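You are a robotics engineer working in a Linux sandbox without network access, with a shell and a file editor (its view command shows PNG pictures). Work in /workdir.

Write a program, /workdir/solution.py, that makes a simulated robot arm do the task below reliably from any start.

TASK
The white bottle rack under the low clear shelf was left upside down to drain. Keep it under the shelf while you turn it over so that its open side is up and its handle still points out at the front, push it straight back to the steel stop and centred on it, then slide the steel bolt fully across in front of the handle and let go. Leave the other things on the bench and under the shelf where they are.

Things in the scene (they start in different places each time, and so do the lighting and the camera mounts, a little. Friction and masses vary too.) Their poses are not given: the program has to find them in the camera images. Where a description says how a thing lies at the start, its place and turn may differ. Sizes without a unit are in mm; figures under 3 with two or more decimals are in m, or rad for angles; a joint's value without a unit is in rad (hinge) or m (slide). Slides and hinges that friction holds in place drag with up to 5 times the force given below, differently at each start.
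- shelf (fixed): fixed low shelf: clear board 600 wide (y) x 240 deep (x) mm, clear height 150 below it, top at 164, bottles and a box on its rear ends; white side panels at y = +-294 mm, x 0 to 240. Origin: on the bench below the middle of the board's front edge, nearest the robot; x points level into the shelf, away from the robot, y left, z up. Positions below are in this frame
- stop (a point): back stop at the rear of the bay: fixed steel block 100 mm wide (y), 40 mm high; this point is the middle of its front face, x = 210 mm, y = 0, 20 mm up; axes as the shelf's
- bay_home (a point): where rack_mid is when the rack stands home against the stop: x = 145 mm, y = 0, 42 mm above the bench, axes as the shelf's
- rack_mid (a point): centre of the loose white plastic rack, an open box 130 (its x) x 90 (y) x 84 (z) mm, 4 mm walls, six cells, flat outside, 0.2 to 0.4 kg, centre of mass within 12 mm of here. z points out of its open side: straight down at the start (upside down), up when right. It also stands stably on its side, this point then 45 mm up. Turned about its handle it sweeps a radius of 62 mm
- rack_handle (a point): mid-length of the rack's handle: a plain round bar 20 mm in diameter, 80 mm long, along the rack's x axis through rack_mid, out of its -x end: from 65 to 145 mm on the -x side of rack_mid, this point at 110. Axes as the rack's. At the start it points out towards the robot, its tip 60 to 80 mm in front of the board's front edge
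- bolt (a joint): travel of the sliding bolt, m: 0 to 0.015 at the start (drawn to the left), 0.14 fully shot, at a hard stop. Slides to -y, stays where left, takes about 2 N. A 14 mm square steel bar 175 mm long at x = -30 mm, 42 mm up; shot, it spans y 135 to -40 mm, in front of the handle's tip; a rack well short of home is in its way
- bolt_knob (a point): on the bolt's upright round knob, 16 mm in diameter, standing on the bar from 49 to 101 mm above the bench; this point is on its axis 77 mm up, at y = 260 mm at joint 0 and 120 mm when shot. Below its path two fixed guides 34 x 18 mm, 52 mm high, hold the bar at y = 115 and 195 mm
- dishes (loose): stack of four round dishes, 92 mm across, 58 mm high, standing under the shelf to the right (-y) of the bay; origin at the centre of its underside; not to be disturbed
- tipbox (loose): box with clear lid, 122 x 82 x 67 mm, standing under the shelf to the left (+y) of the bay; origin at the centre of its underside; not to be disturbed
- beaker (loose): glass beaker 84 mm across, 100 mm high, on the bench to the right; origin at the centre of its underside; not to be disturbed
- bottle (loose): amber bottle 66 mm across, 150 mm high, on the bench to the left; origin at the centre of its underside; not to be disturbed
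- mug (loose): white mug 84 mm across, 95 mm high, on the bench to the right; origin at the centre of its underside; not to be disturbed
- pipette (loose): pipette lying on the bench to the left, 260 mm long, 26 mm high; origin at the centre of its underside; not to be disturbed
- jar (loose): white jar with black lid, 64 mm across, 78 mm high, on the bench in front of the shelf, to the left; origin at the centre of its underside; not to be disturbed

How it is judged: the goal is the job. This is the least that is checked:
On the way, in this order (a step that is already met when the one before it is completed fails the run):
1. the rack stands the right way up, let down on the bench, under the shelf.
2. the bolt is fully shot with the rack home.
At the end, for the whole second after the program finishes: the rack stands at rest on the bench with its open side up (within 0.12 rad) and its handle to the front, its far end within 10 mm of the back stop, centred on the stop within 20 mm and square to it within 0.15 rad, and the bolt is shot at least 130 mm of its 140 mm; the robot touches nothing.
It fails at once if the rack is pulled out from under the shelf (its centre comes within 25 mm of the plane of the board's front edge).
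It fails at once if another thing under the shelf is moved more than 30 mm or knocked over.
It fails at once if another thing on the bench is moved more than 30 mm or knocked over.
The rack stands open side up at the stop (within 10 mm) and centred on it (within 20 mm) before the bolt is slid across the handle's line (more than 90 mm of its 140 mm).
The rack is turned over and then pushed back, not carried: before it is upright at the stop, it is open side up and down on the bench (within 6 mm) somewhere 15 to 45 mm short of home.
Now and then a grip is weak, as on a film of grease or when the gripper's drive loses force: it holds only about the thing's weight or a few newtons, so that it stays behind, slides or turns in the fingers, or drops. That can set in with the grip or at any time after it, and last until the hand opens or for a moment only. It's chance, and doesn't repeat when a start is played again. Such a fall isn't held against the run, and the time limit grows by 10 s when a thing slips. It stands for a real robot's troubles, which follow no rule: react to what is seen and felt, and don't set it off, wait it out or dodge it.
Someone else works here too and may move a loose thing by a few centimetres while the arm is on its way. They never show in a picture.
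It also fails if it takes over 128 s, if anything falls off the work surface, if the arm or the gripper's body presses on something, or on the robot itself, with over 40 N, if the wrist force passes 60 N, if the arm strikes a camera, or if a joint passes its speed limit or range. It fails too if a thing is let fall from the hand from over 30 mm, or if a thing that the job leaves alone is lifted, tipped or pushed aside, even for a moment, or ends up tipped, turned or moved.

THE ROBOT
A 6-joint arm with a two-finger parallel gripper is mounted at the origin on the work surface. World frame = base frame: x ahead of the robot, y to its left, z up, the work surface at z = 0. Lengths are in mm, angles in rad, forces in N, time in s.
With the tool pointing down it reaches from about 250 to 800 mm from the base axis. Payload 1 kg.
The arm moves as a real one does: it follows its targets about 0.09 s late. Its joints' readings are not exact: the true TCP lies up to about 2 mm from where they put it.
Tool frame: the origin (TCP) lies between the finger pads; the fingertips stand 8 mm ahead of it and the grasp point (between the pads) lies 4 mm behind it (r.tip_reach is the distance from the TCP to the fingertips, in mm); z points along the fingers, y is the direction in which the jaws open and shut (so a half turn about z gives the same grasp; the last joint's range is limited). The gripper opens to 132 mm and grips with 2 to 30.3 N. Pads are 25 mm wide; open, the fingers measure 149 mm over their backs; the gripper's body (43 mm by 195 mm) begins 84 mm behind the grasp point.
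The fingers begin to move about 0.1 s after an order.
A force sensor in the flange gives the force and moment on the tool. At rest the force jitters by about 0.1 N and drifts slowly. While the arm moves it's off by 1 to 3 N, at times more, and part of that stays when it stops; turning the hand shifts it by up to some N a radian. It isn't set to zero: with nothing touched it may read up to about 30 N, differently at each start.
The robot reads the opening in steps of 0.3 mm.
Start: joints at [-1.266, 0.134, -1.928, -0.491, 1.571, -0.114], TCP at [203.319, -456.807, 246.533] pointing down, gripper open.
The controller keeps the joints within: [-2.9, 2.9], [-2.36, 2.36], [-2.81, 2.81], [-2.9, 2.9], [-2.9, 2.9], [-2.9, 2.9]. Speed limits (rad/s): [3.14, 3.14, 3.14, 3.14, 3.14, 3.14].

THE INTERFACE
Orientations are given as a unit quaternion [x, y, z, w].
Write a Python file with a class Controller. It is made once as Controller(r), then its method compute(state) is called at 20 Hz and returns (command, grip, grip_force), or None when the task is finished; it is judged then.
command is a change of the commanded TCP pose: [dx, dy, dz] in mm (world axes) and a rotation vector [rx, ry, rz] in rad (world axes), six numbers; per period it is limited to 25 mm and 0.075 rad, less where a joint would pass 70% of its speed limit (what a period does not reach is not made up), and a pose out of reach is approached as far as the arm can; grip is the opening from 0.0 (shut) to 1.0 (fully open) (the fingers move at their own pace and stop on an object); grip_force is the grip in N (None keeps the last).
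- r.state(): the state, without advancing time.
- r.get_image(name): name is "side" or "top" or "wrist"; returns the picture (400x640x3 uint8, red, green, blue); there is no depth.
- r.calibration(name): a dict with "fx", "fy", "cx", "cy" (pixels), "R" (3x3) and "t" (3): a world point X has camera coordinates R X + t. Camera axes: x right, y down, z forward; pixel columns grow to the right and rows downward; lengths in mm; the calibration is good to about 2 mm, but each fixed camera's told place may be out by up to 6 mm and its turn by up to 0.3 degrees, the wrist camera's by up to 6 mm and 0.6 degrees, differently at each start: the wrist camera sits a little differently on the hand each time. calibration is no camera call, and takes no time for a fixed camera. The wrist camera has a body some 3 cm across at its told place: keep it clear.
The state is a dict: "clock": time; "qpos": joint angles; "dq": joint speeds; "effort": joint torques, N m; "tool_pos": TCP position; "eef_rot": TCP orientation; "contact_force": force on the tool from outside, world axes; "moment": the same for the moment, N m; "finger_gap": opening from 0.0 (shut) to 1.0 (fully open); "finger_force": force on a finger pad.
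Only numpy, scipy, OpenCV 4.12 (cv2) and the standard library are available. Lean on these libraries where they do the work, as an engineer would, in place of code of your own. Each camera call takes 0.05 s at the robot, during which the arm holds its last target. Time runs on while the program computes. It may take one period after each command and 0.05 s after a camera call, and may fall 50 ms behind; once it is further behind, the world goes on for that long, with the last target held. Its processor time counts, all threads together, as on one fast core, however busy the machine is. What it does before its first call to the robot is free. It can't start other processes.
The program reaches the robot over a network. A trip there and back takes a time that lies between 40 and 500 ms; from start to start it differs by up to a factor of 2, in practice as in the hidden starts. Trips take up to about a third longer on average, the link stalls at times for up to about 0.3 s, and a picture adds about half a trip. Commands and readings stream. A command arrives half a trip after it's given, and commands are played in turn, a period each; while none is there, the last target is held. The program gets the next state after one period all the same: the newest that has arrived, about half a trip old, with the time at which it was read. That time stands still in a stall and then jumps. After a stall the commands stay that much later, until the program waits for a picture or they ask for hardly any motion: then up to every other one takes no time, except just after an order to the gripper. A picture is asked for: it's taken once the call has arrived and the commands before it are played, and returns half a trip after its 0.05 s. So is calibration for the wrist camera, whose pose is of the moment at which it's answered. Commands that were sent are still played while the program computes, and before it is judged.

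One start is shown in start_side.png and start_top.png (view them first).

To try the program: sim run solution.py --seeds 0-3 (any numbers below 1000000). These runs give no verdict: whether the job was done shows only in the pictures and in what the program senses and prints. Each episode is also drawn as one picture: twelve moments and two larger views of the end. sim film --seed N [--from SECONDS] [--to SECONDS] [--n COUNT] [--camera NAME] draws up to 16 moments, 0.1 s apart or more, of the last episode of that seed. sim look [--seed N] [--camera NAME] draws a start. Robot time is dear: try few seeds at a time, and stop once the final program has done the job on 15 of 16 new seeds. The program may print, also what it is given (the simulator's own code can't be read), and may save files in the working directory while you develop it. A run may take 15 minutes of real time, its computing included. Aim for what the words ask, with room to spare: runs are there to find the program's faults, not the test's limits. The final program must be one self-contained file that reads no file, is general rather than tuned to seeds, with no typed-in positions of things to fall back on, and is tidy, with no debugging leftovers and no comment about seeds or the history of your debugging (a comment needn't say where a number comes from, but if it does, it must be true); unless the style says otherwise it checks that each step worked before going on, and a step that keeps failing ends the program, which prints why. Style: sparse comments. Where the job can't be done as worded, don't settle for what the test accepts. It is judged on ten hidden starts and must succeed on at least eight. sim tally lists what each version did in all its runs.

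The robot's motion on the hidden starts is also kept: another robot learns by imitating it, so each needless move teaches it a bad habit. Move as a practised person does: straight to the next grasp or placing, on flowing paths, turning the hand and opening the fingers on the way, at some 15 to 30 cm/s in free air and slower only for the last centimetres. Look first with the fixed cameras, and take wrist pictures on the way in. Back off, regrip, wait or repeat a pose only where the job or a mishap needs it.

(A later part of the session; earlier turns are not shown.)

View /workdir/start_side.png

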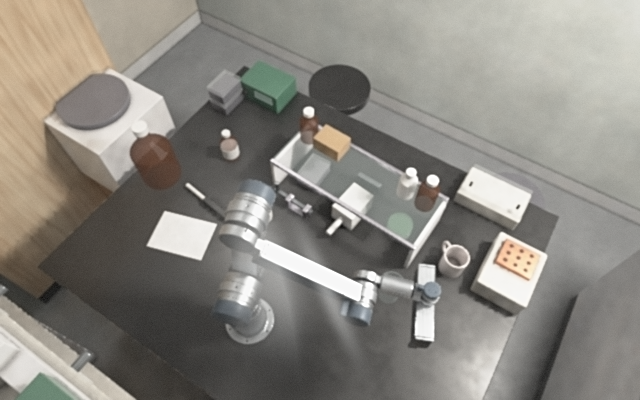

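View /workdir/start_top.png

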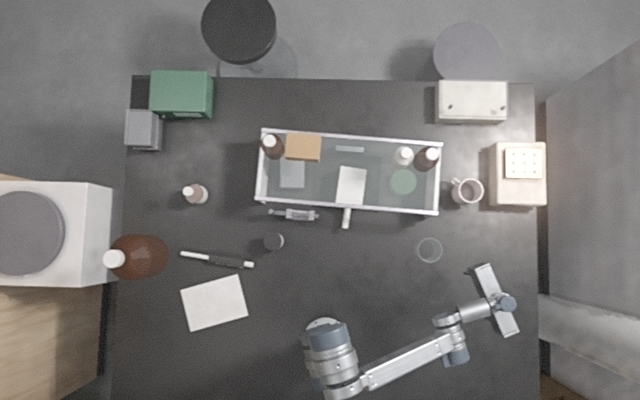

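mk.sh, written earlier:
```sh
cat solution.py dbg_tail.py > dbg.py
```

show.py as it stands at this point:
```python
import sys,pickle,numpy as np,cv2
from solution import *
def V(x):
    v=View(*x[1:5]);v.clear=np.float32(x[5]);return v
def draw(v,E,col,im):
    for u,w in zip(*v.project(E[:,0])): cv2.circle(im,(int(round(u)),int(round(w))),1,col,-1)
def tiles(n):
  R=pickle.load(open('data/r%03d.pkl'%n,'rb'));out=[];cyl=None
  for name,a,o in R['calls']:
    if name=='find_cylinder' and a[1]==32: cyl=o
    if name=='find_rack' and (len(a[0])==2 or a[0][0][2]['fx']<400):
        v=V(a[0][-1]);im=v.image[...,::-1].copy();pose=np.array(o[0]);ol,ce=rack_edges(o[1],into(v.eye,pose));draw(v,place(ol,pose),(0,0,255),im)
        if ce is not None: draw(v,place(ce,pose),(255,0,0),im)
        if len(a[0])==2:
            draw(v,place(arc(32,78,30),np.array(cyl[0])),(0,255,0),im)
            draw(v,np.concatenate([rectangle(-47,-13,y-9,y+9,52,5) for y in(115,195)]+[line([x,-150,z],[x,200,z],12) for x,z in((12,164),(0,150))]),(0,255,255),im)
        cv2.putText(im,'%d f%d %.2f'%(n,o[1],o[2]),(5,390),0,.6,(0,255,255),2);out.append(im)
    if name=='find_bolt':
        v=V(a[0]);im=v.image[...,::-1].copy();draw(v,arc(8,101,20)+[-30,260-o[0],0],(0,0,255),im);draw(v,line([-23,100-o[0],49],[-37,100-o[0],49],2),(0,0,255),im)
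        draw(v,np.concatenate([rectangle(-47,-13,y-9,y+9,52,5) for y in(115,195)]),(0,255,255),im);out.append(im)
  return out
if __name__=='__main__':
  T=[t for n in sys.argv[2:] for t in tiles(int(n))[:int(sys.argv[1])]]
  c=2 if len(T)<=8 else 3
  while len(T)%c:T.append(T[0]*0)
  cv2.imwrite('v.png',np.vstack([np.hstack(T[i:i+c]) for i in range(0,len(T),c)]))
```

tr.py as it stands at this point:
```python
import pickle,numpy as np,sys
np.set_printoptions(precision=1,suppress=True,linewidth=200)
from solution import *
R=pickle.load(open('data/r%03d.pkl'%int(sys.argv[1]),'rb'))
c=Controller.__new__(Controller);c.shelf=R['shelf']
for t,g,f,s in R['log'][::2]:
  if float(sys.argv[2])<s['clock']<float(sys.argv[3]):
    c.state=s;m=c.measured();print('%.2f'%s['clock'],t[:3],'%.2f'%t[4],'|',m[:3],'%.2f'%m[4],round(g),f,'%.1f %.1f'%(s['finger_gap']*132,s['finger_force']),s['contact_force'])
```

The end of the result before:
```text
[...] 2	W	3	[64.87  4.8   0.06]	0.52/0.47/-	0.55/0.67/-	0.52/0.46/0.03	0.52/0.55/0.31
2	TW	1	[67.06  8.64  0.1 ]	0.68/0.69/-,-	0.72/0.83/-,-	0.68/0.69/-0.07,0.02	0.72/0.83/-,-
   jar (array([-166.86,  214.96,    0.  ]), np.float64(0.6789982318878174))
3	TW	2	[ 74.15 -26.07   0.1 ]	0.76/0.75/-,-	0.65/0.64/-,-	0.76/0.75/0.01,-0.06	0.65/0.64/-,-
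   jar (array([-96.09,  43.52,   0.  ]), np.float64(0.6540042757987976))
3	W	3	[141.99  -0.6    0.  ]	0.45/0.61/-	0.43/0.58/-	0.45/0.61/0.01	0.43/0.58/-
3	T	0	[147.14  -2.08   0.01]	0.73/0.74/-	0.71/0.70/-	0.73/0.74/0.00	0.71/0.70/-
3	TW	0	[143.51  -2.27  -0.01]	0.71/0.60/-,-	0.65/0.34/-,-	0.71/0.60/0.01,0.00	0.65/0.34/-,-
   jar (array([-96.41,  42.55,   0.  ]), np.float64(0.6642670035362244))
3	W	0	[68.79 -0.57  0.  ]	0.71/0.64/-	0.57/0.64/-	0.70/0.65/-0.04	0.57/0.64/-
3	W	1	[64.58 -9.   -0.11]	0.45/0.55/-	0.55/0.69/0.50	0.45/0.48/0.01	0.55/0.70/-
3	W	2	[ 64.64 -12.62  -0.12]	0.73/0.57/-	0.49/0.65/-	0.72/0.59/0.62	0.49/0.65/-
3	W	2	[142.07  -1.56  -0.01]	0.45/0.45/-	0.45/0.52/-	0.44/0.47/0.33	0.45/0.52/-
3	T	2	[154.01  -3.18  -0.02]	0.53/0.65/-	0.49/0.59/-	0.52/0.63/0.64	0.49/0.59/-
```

```bash
cd /workdir; sed -i "s/if name=='find_cylinder' and a\[1\]==32/if name=='find_jar'/; s/ol,ce=rack_edges/ol,_,ce=rack_edges/" show.py; sh mk.sh; sim run dbg.py --seeds 118,104,1,2 | grep -v -E "find_(disc|tipbox|mount)"
```

```text
seed 118: ran (32.49 s, 1.27 s of it while the program computed)
  peaks (forces smoothed over 0.04 s; joint_speed as a share of its limit): {'wrist_N': 20.2, 'joint_speed': 0.68}
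  printed:
      0.0 find_shelf [[442.812, 180.34, -0.084], 0.692] cpu 0.10
      4.8 find_shelf_error [[1.501, -1.486, -0.001], 0.968] cpu 0.03
      4.8 find_jar [[-95.937, 43.205, 0.0], 0.651] cpu 0.05
      4.8 find_rack [[72.194, -27.398, 0.118], 0, 0.7509999871253967] cpu 0.15
      4.8 find_rack [[73.969, -25.959, 0.1], 0, 0.7599999904632568] cpu 0.04
          plan Turn(way=1, hold=array([119.  ,   0.52]), goal=array([ 68. , -20. ,   0.1]), roll=np.float64(1.0821041362364843)) 12.2 cpu 0.07
     12.2 find_rack [[64.474, -27.957, 0.026], 1, 0.6179999709129333] cpu 0.07
          plan Turn(way=1, hold=array([112.  ,   0.45]), goal=array([ 78. , -10. ,   0.2]), roll=np.float64(1.0821041362364843)) 14.9 cpu 0.19
          move 15.0-16.0 True [-31.77 -32.25  42.     0.2    0.     0.45] dF 12.3 gap 21.6
          move 16.3-16.6 True [-45.49 -35.03  42.     0.2    0.     0.52] dF 18.2 gap 43.6
     17.2 find_rack [[78.03, -26.865, 0.046], 2, 0.734000027179718] cpu 0.08
     20.2 find_rack [[130.329, -0.817, 0.016], 2, 0.6620000004768372] cpu 0.18
          move 22.4-23.3 True [23.    0.   44.    0.    0.    0.52] dF 10.8 gap 19.7
     23.6 find_rack [[145.712, -1.196, 0.005], 2, 0.6600000262260437] cpu 0.20
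     26.6 find_rack [[145.404, -1.193, 0.007], 2, 0.6769999861717224] cpu 0.20
          move 27.4-29.2 True [-30.  113.   82.    0.    0.    0.3] dF 14.1 gap 15.7
          move 29.5-30.5 True [-53.64 113.   158.43   0.     0.     0.3 ] dF 20.7 gap 56.1
     31.1 find_bolt [137.0, 0.5609999895095825] cpu 0.00
    Done: the rack stands open side up at the stop and the bolt is shot.
    /workdir/data/r006.pkl q [-1.27 -0.38 -2.75 -2.75  1.14 -0.2 ] [ 0.77  1.27 -1.84 -0.49  2.33  0.83]
seed 104: ran (30.86 s, 0.79 s of it while the program computed)
  peaks (forces smoothed over 0.04 s; joint_speed as a share of its limit): {'wrist_N': 20.69, 'joint_speed': 0.58}
  printed:
      0.0 find_shelf [[487.125, 117.747, -0.108], 0.769] cpu 0.09
      5.3 find_shelf_error [[6.707, -2.606, -0.002], 1.023] cpu 0.03
      5.3 find_jar [[-98.228, 309.842, 0.0], 0.286] cpu 0.05
      5.3 find_rack [[67.2, 14.264, -0.025], 0, 0.7139999866485596] cpu 0.15
      5.3 find_rack [[71.836, 16.908, -0.024], 0, 0.7509999871253967] cpu 0.04
          plan Turn(way=1, hold=array([112.  ,   0.45]), goal=array([68.,  0.,  0.]), roll=np.float64(1.0821041362364843)) 12.4 cpu 0.01
     12.8 find_rack [[65.18, -5.535, -0.061], 1, 0.6909999847412109] cpu 0.09
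          plan Turn(way=1, hold=array([105.  ,   0.52]), goal=array([68.,  0.,  0.]), roll=np.float64(1.0821041362364843)) 13.0 cpu 0.00
     18.3 find_rack [[61.502, -7.08, -0.064], 2, 0.6859999895095825] cpu 0.08
     21.5 find_rack [[144.64, -4.583, -0.004], 2, 0.6779999732971191] cpu 0.19
     24.7 find_rack [[144.137, -4.553, -0.007], 2, 0.6959999799728394] cpu 0.22
          move 25.5-27.2 True [-30.  113.   82.    0.    0.    0.3] dF 13.0 gap 15.7
          move 27.6-28.6 True [-53.64 113.   158.43   0.     0.     0.3 ] dF 21.8 gap 56.1
     29.4 find_bolt [138.0, 0.6620000004768372] cpu 0.01
    Done: the rack stands open side up at the stop and the bolt is shot.
    /workdir/data/r004.pkl q [-1.27 -0.23 -2.64 -2.69  1.14 -0.19] [ 0.62  1.23 -1.86 -0.49  2.26  0.71]
seed 1: ran (30.52 s, 1.17 s of it while the program computed)
  peaks (forces smoothed over 0.04 s; joint_speed as a share of its limit): {'wrist_N': 13.72, 'joint_speed': 0.41}
  printed:
      0.0 find_shelf [[490.547, 82.182, 0.14], 0.704] cpu 0.08
      4.5 find_shelf_error [[3.721, -8.982, 0.002], 0.905] cpu 0.03
      4.5 find_jar [[-124.166, 160.181, 0.0], 0.639] cpu 0.05
      4.5 find_rack [[68.401, -3.105, -0.011], 0, 0.7329999804496765] cpu 0.17
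      4.5 find_rack [[70.923, -3.589, -0.023], 0, 0.7170000076293945] cpu 0.04
          plan Turn(way=1, hold=array([105.  ,   0.52]), goal=array([68.,  0.,  0.]), roll=np.float64(1.0821041362364843)) 17.6 cpu 0.01
     11.7 find_rack [[65.301, -5.292, -0.057], 1, 0.5870000123977661] cpu 0.07
          plan Turn(way=1, hold=array([105.  ,   0.52]), goal=array([68.,  0.,  0.]), roll=np.float64(1.0821041362364843)) 27.1 cpu 0.01
          move 14.4-15.3 True [-37.    -0.    42.     0.     0.     0.52] dF 12.4 gap 21.6
     16.9 find_rack [[61.731, -7.677, -0.073], 2, 0.6980000138282776] cpu 0.07
     19.8 find_rack [[152.451, 1.496, 0.003], 2, 0.6309999823570251] cpu 0.21
     22.7 find_rack [[138.344, 2.593, 0.014], 2, 0.5860000252723694] cpu 0.19
          move 22.7-23.6 True [12.36  0.87 42.    0.01  0.    0.52] dF 10.9 gap 43.9
     25.5 find_rack [[152.508, 0.237, 0.002], 2, 0.6340000033378601] cpu 0.20
          move 25.5-26.4 True [26.51  0.03 42.    0.    0.    0.52] dF 14.1 gap 43.9
     28.4 find_rack [[138.684, 2.528, 0.007], 2, 0.578000009059906] cpu 0.21
    Stopped: could not push the rack home in 4 tries
    /workdir/data/r005.pkl q [-1.27 -0.16 -2.55 -2.42  1.36 -0.33] [ 0.07  1.03 -1.93 -0.49  2.46 -0.03]
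seed 2: ran (33.49 s, 1.07 s of it while the program computed)
  peaks (forces smoothed over 0.04 s; joint_speed as a share of its limit): {'wrist_N': 22.6, 'joint_speed': 0.47}
  printed:
      0.0 find_shelf [[460.567, -136.847, -0.122], 0.683] cpu 0.09
      3.6 find_shelf_error [[-8.099, -1.695, -0.003], 0.849] cpu 0.03
      3.6 find_jar [[-117.265, 342.38, 0.0], 0.602] cpu 0.05
      3.6 find_rack [[74.816, 14.848, -0.134], 0, 0.7789999842643738] cpu 0.16
      3.6 find_rack [[75.609, 14.509, -0.109], 0, 0.734000027179718] cpu 0.04
          plan Turn(way=1, hold=array([105.  ,   0.52]), goal=array([68.,  0.,  0.]), roll=np.float64(1.5707963267948966)) 13.2 cpu 0.01
     11.0 find_rack [[68.844, -1.488, -0.016], 1, 0.5410000085830688] cpu 0.09
          plan Turn(way=1, hold=array([105.  ,   0.52]), goal=array([68., 10.,  0.]), roll=np.float64(1.5707963267948966)) 12.3 cpu 0.01
     16.0 find_rack [[65.307, 9.183, 0.0], 2, 0.6690000295639038] cpu 0.08
          move 17.0-18.7 True [23.    0.   44.    0.    0.    0.52] dF 18.3 gap 19.7
     19.0 find_rack [[128.057, -1.362, -0.03], 2, 0.625] cpu 0.22
     22.4 find_rack [[144.609, -3.838, -0.033], 2, 0.6079999804496765] cpu 0.20
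          move 22.4-23.9 False [23.81 -0.78 45.23 -0.   -0.    0.53] dF 15.4 gap 56.1
     25.7 find_bolt [7.5, 0.41200000047683716] cpu 0.00
     27.6 find_rack [[144.315, -4.172, -0.005], 2, 0.6330000162124634] cpu 0.21
          move 28.2-30.0 True [-30.  113.   82.    0.    0.    0.3] dF 15.5 gap 15.7
          move 30.4-31.4 True [-53.64 113.   158.43   0.     0.     0.3 ] dF 24.5 gap 56.1
     32.1 find_bolt [137.5, 0.5669999718666077] cpu 0.01
    Done: the rack stands open side up at the stop and the bolt is shot.
    /workdir/data/r007.pkl q [-1.27 -0.   -2.57 -2.71  0.92 -0.57] [ 0.17  1.24 -1.93 -0.49  2.48  0.28]
seed 1 drawn, picture: /workdir/pics/film_19_1.png
seed 2 drawn, picture: /workdir/pics/film_19_2.png
seed 104 drawn, picture: /workdir/pics/film_19_104.png
seed 118 drawn, picture: /workdir/pics/film_19_118.png
4 run
```

```bash
cd /workdir; cat > showtop.py <<'E'
from show import *
T=[]
for n in map(int,sys.argv[1:]):
  R=pickle.load(open('data/r%03d.pkl'%n,'rb'))
  for name,a,o in R['calls']:
    if name=='find_rack' and len(a[0])==1 and a[0][0][2]['fx']>400 and o[1]==2:
      v=V(a[0][0]);u,w=v.project(np.array([[100.,0,60]]));u,w=int(u[0])-30,int(w[0])-42
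      z=cv2.resize(v.image[w:w+80,u:u+60,::-1],None,fx=6,fy=6,interpolation=cv2.INTER_CUBIC);pose=np.array(o[0])
      for x,y in zip(*v.project(place(rack_edges(2,into(v.eye,pose))[0],pose)[:,0])): cv2.circle(z,(int((x-u+.5)*6),int((y-w+.5)*6)),1,(0,0,255),-1)
      cv2.putText(z,'%d %.0f'%(n,pose[0]),(5,20),0,.6,(0,255,255),2);T.append(z)
while len(T)%5:T.append(T[0]*0)
cv2.imwrite('w.png',np.vstack([np.hstack(T[i:i+5]) for i in range(0,len(T),5)]))
E
python3 showtop.py 6 5 7 4; python3 show.py 3 4 5 6 7; python3 tr.py 7 16.7 24.2|cut -c1-110; python3 tr.py 6 17.8 20.5
```

View /workdir/w.png

View /workdir/v.png

```text
16.74 [-60.7   9.2  42. ] 0.00 | [-60.    8.2  44.3] -0.00 0 30 32.6 0.0 [ -0.7  -4.3 -21.4]
16.79 [-60.7   9.2  42. ] 0.00 | [-60.    8.2  44.3] -0.00 0 30 21.6 0.0 [ -0.7  -4.3 -21.7]
16.94 [-60.7   9.2  42. ] 0.00 | [-60.    8.4  44.2] -0.00 0 30 19.4 30.0 [ -1.2  -4.3 -18.1]
17.06 [-60.7   9.1  42. ] 0.00 | [-60.1   8.4  44. ] -0.00 0 30 19.4 30.0 [ -2.   -5.1 -17. ]
17.15 [-60.    8.5  42.1] 0.00 | [-60.2   8.4  43.9] -0.00 0 30 19.4 30.0 [ -2.9  -4.7 -16.3]
17.19 [-57.8   6.5  42.6] 0.00 | [-60.2   8.4  43.9] -0.00 0 30 19.4 30.0 [ -2.9  -5.2 -16.1]
17.37 [-53.6   3.5  43.2] 0.00 | [-60.2   8.4  43.9] -0.00 0 30 19.4 30.0 [ -3.   -5.1 -16. ]
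17.46 [-47.5   1.1  43.8] 0.00 | [-60.2   8.4  43.9] -0.00 0 30 19.4 30.0 [ -2.9  -5.3 -16.1]
17.48 [-39.6   0.1  44. ] 0.00 | [-60.2   8.4  43.9] -0.00 0 10 19.4 30.0 [ -2.8  -5.2 -16.1]
17.65 [-30.8   0.   44. ] 0.00 | [-60.4   8.1  42.8] 0.00 0 10 19.4 30.0 [-13.1   1.4  -4.8]
17.77 [-21.8   0.   44. ] 0.00 | [-55.8   5.3  42.7] 0.01 0 10 19.7 10.0 [ -9.   -1.8 -15.1]
17.85 [-12.8   0.   44. ] 0.00 | [-50.4   2.8  42.4] 0.01 0 10 19.7 10.0 [ -7.9  -0.3 -13.4]
17.93 [-3.8  0.  44. ] 0.00 | [-44.8   0.4  42.4] 0.00 0 10 19.7 10.0 [ -8.6  -1.3 -14. ]
18.03 [ 4.7  0.  44. ] 0.00 | [-35.5  -0.9  41.7] 0.01 0 10 19.7 10.0 [ -2.6  -3.4 -19.9]
18.15 [11.3  0.  44. ] 0.00 | [-24.9  -1.1  41.4] 0.01 0 10 19.7 10.0 [ -2.1  -2.6 -21.5]
18.26 [15.6  0.  44. ] 0.00 | [-15.5  -1.4  41.3] 0.00 0 10 19.7 10.0 [ -5.8  -2.8 -17.4]
18.34 [18.3  0.  44. ] 0.00 | [-8.1 -1.6 41.3] 0.00 0 10 19.7 10.0 [ -5.1  -3.6 -18.5]
18.41 [20.6  0.  44. ] 0.00 | [-1.9 -1.6 41.3] 0.00 0 10 19.7 10.0 [ -3.   -3.7 -22.2]
18.48 [22.2  0.  44. ] 0.00 | [ 4.4 -1.5 41.9] 0.00 0 10 19.7 10.0 [ -1.9  -3.5 -23.3]
18.65 [22.9  0.  44. ] 0.00 | [15.  -0.8 43.7] 0.00 0 10 19.7 10.0 [ -2.   -4.1 -23. ]
18.68 [23.  0. 44.] 0.00 | [16.1 -0.7 43.9] 0.00 0 10 19.7 10.0 [ -1.8  -4.2 -23.1]
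18.78 [23.  0. 44.] 0.00 | [18.8 -0.5 44.2] 0.00 44 10 19.7 10.0 [ -2.1  -3.4 -23. ]
18.96 [23.  0. 44.] 0.00 | [22.3 -0.5 44.7] 0.00 44 10 19.7 10.0 [ -2.3  -3.3 -23.1]
19.77 [22.9  0.  44. ] 0.00 | [23.6 -0.7 45.4] -0.00 44 10 43.9 0.0 [ -1.5  -3.7 -21.5]
19.84 [22.   0.1 43.9] 0.00 | [23.6 -0.7 45.4] -0.00 44 10 43.9 0.0 [ -1.5  -3.8 -21.4]
19.95 [19.1  0.5 43.6] 0.00 | [23.6 -0.7 45.4] -0.00 44 10 43.9 0.0 [ -1.3  -3.9 -21.6]
20.08 [14.   1.1 43.1] 0.00 | [23.6 -0.7 45.4] -0.00 44 10 43.9 0.0 [ -1.4  -3.6 -21.6]
20.13 [ 8.5  1.7 42.6] 0.00 | [23.6 -0.7 45.4] -0.00 44 10 43.9 0.0 [ -1.5  -3.5 -21.6]
20.27 [ 4.3  2.2 42.2] 0.00 | [23.4 -0.8 46. ] -0.00 44 10 43.9 0.0 [ -1.2  -3.7 -22.1]
20.38 [ 2.5  2.4 42. ] 0.00 | [19.4  0.1 47.3] -0.00 44 10 43.9 0.0 [ -0.8  -4.3 -21.5]
20.49 [ 2.1  2.5 42. ] 0.00 | [12.9  1.8 46.2] -0.00 44 10 43.9 0.0 [ -0.8  -3.4 -21.4]
20.57 [ 2.1  2.5 42. ] 0.00 | [ 8.4  2.9 44.7] -0.00 0 30 43.9 0.0 [ -0.9  -4.3 -22.1]
20.64 [ 2.1  2.5 42. ] 0.00 | [ 5.2  3.5 43.7] -0.00 0 30 43.9 0.0 [ -0.8  -3.7 -21.3]
20.77 [ 2.1  2.5 42. ] 0.00 | [ 2.8  3.  43. ] -0.00 0 30 43.9 0.0 [ -0.9  -3.8 -21.3]
20.88 [ 2.1  2.5 42. ] 0.00 | [ 2.6  2.4 43.1] -0.00 0 30 43.9 0.0 [ -0.9  -4.1 -21.3]
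20.98 [ 2.1  2.5 42. ] 0.00 | [ 2.6  2.1 43.2] -0.00 0 30 38.9 0.0 [ -0.6  -4.1 -21.4]
21.05 [ 2.1  2.5 42. ] 0.00 | [ 2.6  2.  43.1] -0.00 0 30 25.4 0.1 [ -0.7  -3.3 -21.1]
21.18 [ 2.1  2.5 42. ] 0.00 | [ 2.5  1.9 43.1] -0.00 0 30 19.4 29.9 [ -0.7  -2.1 -20.5]
21.28 [ 2.4  2.3 42.1] 0.00 | [ 2.5  1.9 43.1] -0.00 0 30 19.4 26.1 [ -0.2  -2.1 -21.5]
21.38 [ 4.1  1.7 42.6] 0.00 | [ 2.5  1.9 43.1] -0.00 0 30 19.4 24.3 [ -0.1  -2.  -20.8]
21.46 [ 8.1  0.8 43.4] 0.00 | [ 2.5  1.9 43.1] -0.00 0 30 19.4 24.2 [  0.8  -2.4 -20.6]
21.56 [12.7  0.1 43.9] 0.00 | [ 2.5  2.  43.1] -0.00 0 10 19.4 24.2 [  0.5  -2.6 -21. ]
21.68 [16.3  0.  44. ] 0.00 | [ 2.4  2.  43. ] -0.00 0 10 19.4 24.2 [ -1.3  -2.7 -18.4]
21.77 [18.9  0.  44. ] 0.00 | [ 1.9  2.  41. ] 0.00 0 10 19.4 24.2 [ -2.4  -3.  -18.8]
21.88 [21.1  0.  44. ] 0.00 | [ 5.6  0.7 40.7] 0.00 0 10 19.7 10.0 [ -3.   -5.1 -21.5]
21.97 [22.5  0.  44. ] 0.00 | [10.8 -0.6 42.4] 0.00 0 10 19.7 10.0 [ -2.9  -4.3 -22.5]
22.08 [22.9  0.  44. ] 0.00 | [15.9 -2.4 43.9] 0.00 0 10 19.7 10.0 [ -1.9  -3.6 -22.8]
22.16 [23.  0. 44.] 0.00 | [17.9 -2.6 44.1] 0.00 0 10 19.7 10.0 [ -3.4  -4.2 -22.6]
22.23 [23.  0. 44.] 0.00 | [19.4 -2.5 44. ] -0.00 44 10 19.7 10.0 [-11.8  -4.7 -22.3]
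22.33 [23.  0. 44.] 0.00 | [19.3 -2.3 42.8] -0.00 44 10 19.7 10.0 [-15.6  -4.9 -21.1]
23.05 [22.9  0.  44.1] 0.00 | [23.8 -0.8 45.2] -0.00 56 10 43.9 0.0 [ -1.8  -4.1 -21. ]
23.13 [22.9 -0.2 44.8] -0.00 | [23.8 -0.8 45.2] -0.00 56 10 43.9 0.0 [ -1.7  -4.1 -21.1]
23.23 [23.5 -0.6 45.1] -0.00 | [23.8 -0.8 45.3] -0.00 56 10 43.9 0.0 [ -1.4  -4.  -21. ]
23.33 [23.8 -0.8 45.2] -0.00 | [23.8 -0.8 45.3] -0.00 56 10 43.9 0.0 [ -1.4  -4.  -20.8]
23.38 [23.8 -0.8 45.2] -0.00 | [23.8 -0.7 45.3] -0.00 56 10 45.8 0.0 [ -1.5  -4.  -21.1]
23.52 [23.8 -0.8 45.2] -0.00 | [24.3 -0.8 46.4] -0.00 56 10 55.5 0.0 [ -1.7  -4.4 -21.1]
23.58 [23.8 -0.8 45.2] -0.00 | [24.3 -0.8 46.5] -0.00 56 10 55.8 0.0 [ -1.4  -4.7 -21.3]
23.76 [23.8 -0.8 45.2] -0.00 | [24.4 -0.7 46.6] -0.00 56 10 56.1 0.0 [ -1.8  -4.  -21.3]
23.83 [23.8 -0.8 45.2] -0.00 | [24.4 -0.7 46.7] -0.00 56 10 56.1 0.0 [ -1.4  -4.3 -21.3]
23.96 [23.8 -0.8 45.2] -0.00 | [24.4 -0.7 46.7] -0.00 56 10 56.1 0.0 [ -1.3  -4.3 -21.3]
24.03 [23.8 -0.8 45.2] -0.00 | [24.4 -0.8 46.7] -0.00 56 10 56.1 0.0 [ -1.7  -4.  -21.3]
24.12 [23.8 -0.8 45.2] -0.00 | [24.4 -0.8 46.7] -0.00 56 10 56.1 0.0 [ -1.2  -4.2 -21. ]
17.88 [-47.8 -32.7  42. ] 0.00 | [-49.9 -32.8  43.6] -0.01 0 30 43.9 0.0 [ 2.5  3.3 13.4]
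17.95 [-47.8 -32.7  42. ] 0.00 | [-50.  -32.9  43.5] -0.01 0 30 40.1 0.0 [ 2.4  3.9 13.1]
18.08 [-47.8 -32.7  42. ] 0.00 | [-49.1 -32.8  43.4] -0.01 0 30 19.4 30.0 [ 0.3  3.9 14.2]
18.16 [-47.8 -32.6  42. ] 0.00 | [-49.  -32.7  43.4] -0.01 0 30 19.4 30.0 [-0.   3.7 15.2]
18.26 [-47.1 -32.1  42. ] 0.00 | [-48.8 -32.6  43.4] -0.01 0 30 19.4 30.0 [-0.3  3.4 15.4]
18.36 [-44.8 -30.2  42.2] 0.00 | [-48.5 -32.5  43.4] -0.01 0 30 19.4 30.0 [ 0.6  3.  13.8]
18.48 [-40.8 -26.9  42.4] 0.00 | [-48.2 -32.4  43.4] -0.01 0 30 19.4 30.0 [ 1.3  4.1 12.4]
18.56 [-36.2 -23.2  42.6] 0.00 | [-48.  -32.4  43.4] -0.01 0 30 19.4 30.0 [ 1.4  3.8 12.6]
18.68 [-31.6 -19.4  42.8] 0.00 | [-46.4 -32.   43.4] -0.01 0 30 19.4 30.0 [ 0.8  3.7 12.5]
18.78 [-27.  -15.6  43. ] 0.00 | [-43.  -30.7  43.5] -0.01 0 30 19.4 30.0 [ 0.4  2.9 12. ]
18.88 [-22.3 -11.8  43.3] 0.00 | [-38.6 -27.2  43.9] -0.01 0 30 19.4 30.0 [ 1.9  3.  12.1]
18.98 [-17.7  -8.   43.5] 0.00 | [-34.2 -22.8  44.5] -0.00 0 30 19.4 30.0 [ 1.6  3.7 11.4]
19.08 [-12.9  -4.3  43.7] 0.00 | [-30.5 -19.2  44.5] -0.01 0 30 19.4 30.0 [ 0.9  2.9 11.3]
19.17 [-7.  -1.6 43.9] 0.00 | [-26.8 -15.9  44.7] -0.01 0 30 19.4 30.0 [ 1.1  2.9 11.3]
19.27 [ 0.4 -0.3 44. ] 0.00 | [-21.8 -11.6  45. ] -0.01 0 10 19.4 30.0 [ 1.7  2.8 11. ]
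19.38 [ 7.9 -0.  44. ] 0.00 | [-17.4  -7.8  45.4] -0.00 0 10 19.4 30.0 [ 2.4  3.2 11.3]
19.47 [13.5  0.  44. ] 0.00 | [-14.6  -5.7  45.1] -0.01 0 10 19.4 30.0 [ 1.6  3.2 10.8]
19.54 [16.9  0.  44. ] 0.00 | [-10.6  -3.2  45.4] -0.01 0 10 19.7 10.0 [ 1.1  3.9 12.2]
19.63 [19.4  0.  44. ] 0.00 | [-4.7 -0.5 45.9] -0.00 0 10 19.7 10.0 [ 1.4  3.6 11.6]
19.77 [21.4  0.  44. ] 0.00 | [ 4.9  1.9 46.2] -0.01 0 10 19.7 6.7 [ 1.8  4.2 12. ]
19.83 [22.6  0.  44. ] 0.00 | [ 9.7  1.8 46.5] -0.00 0 10 19.7 5.9 [ 1.4  4.9 14.1]
19.90 [23.  0. 44.] 0.00 | [13.4  1.4 46.5] -0.00 0 10 19.7 5.9 [ 2.3  4.5 13.5]
20.03 [23.  0. 44.] 0.00 | [17.8  0.6 46.1] -0.00 44 10 19.7 5.9 [ 2.4  4.9 13.2]
20.17 [23.  0. 44.] 0.00 | [20.8  0.2 45.8] -0.00 44 10 19.7 5.9 [ 1.3  5.2 13.5]
20.25 [23.  0. 44.] 0.00 | [22.1  0.1 45.8] -0.00 44 10 19.7 5.9 [ 2.2  4.9 13.9]
```

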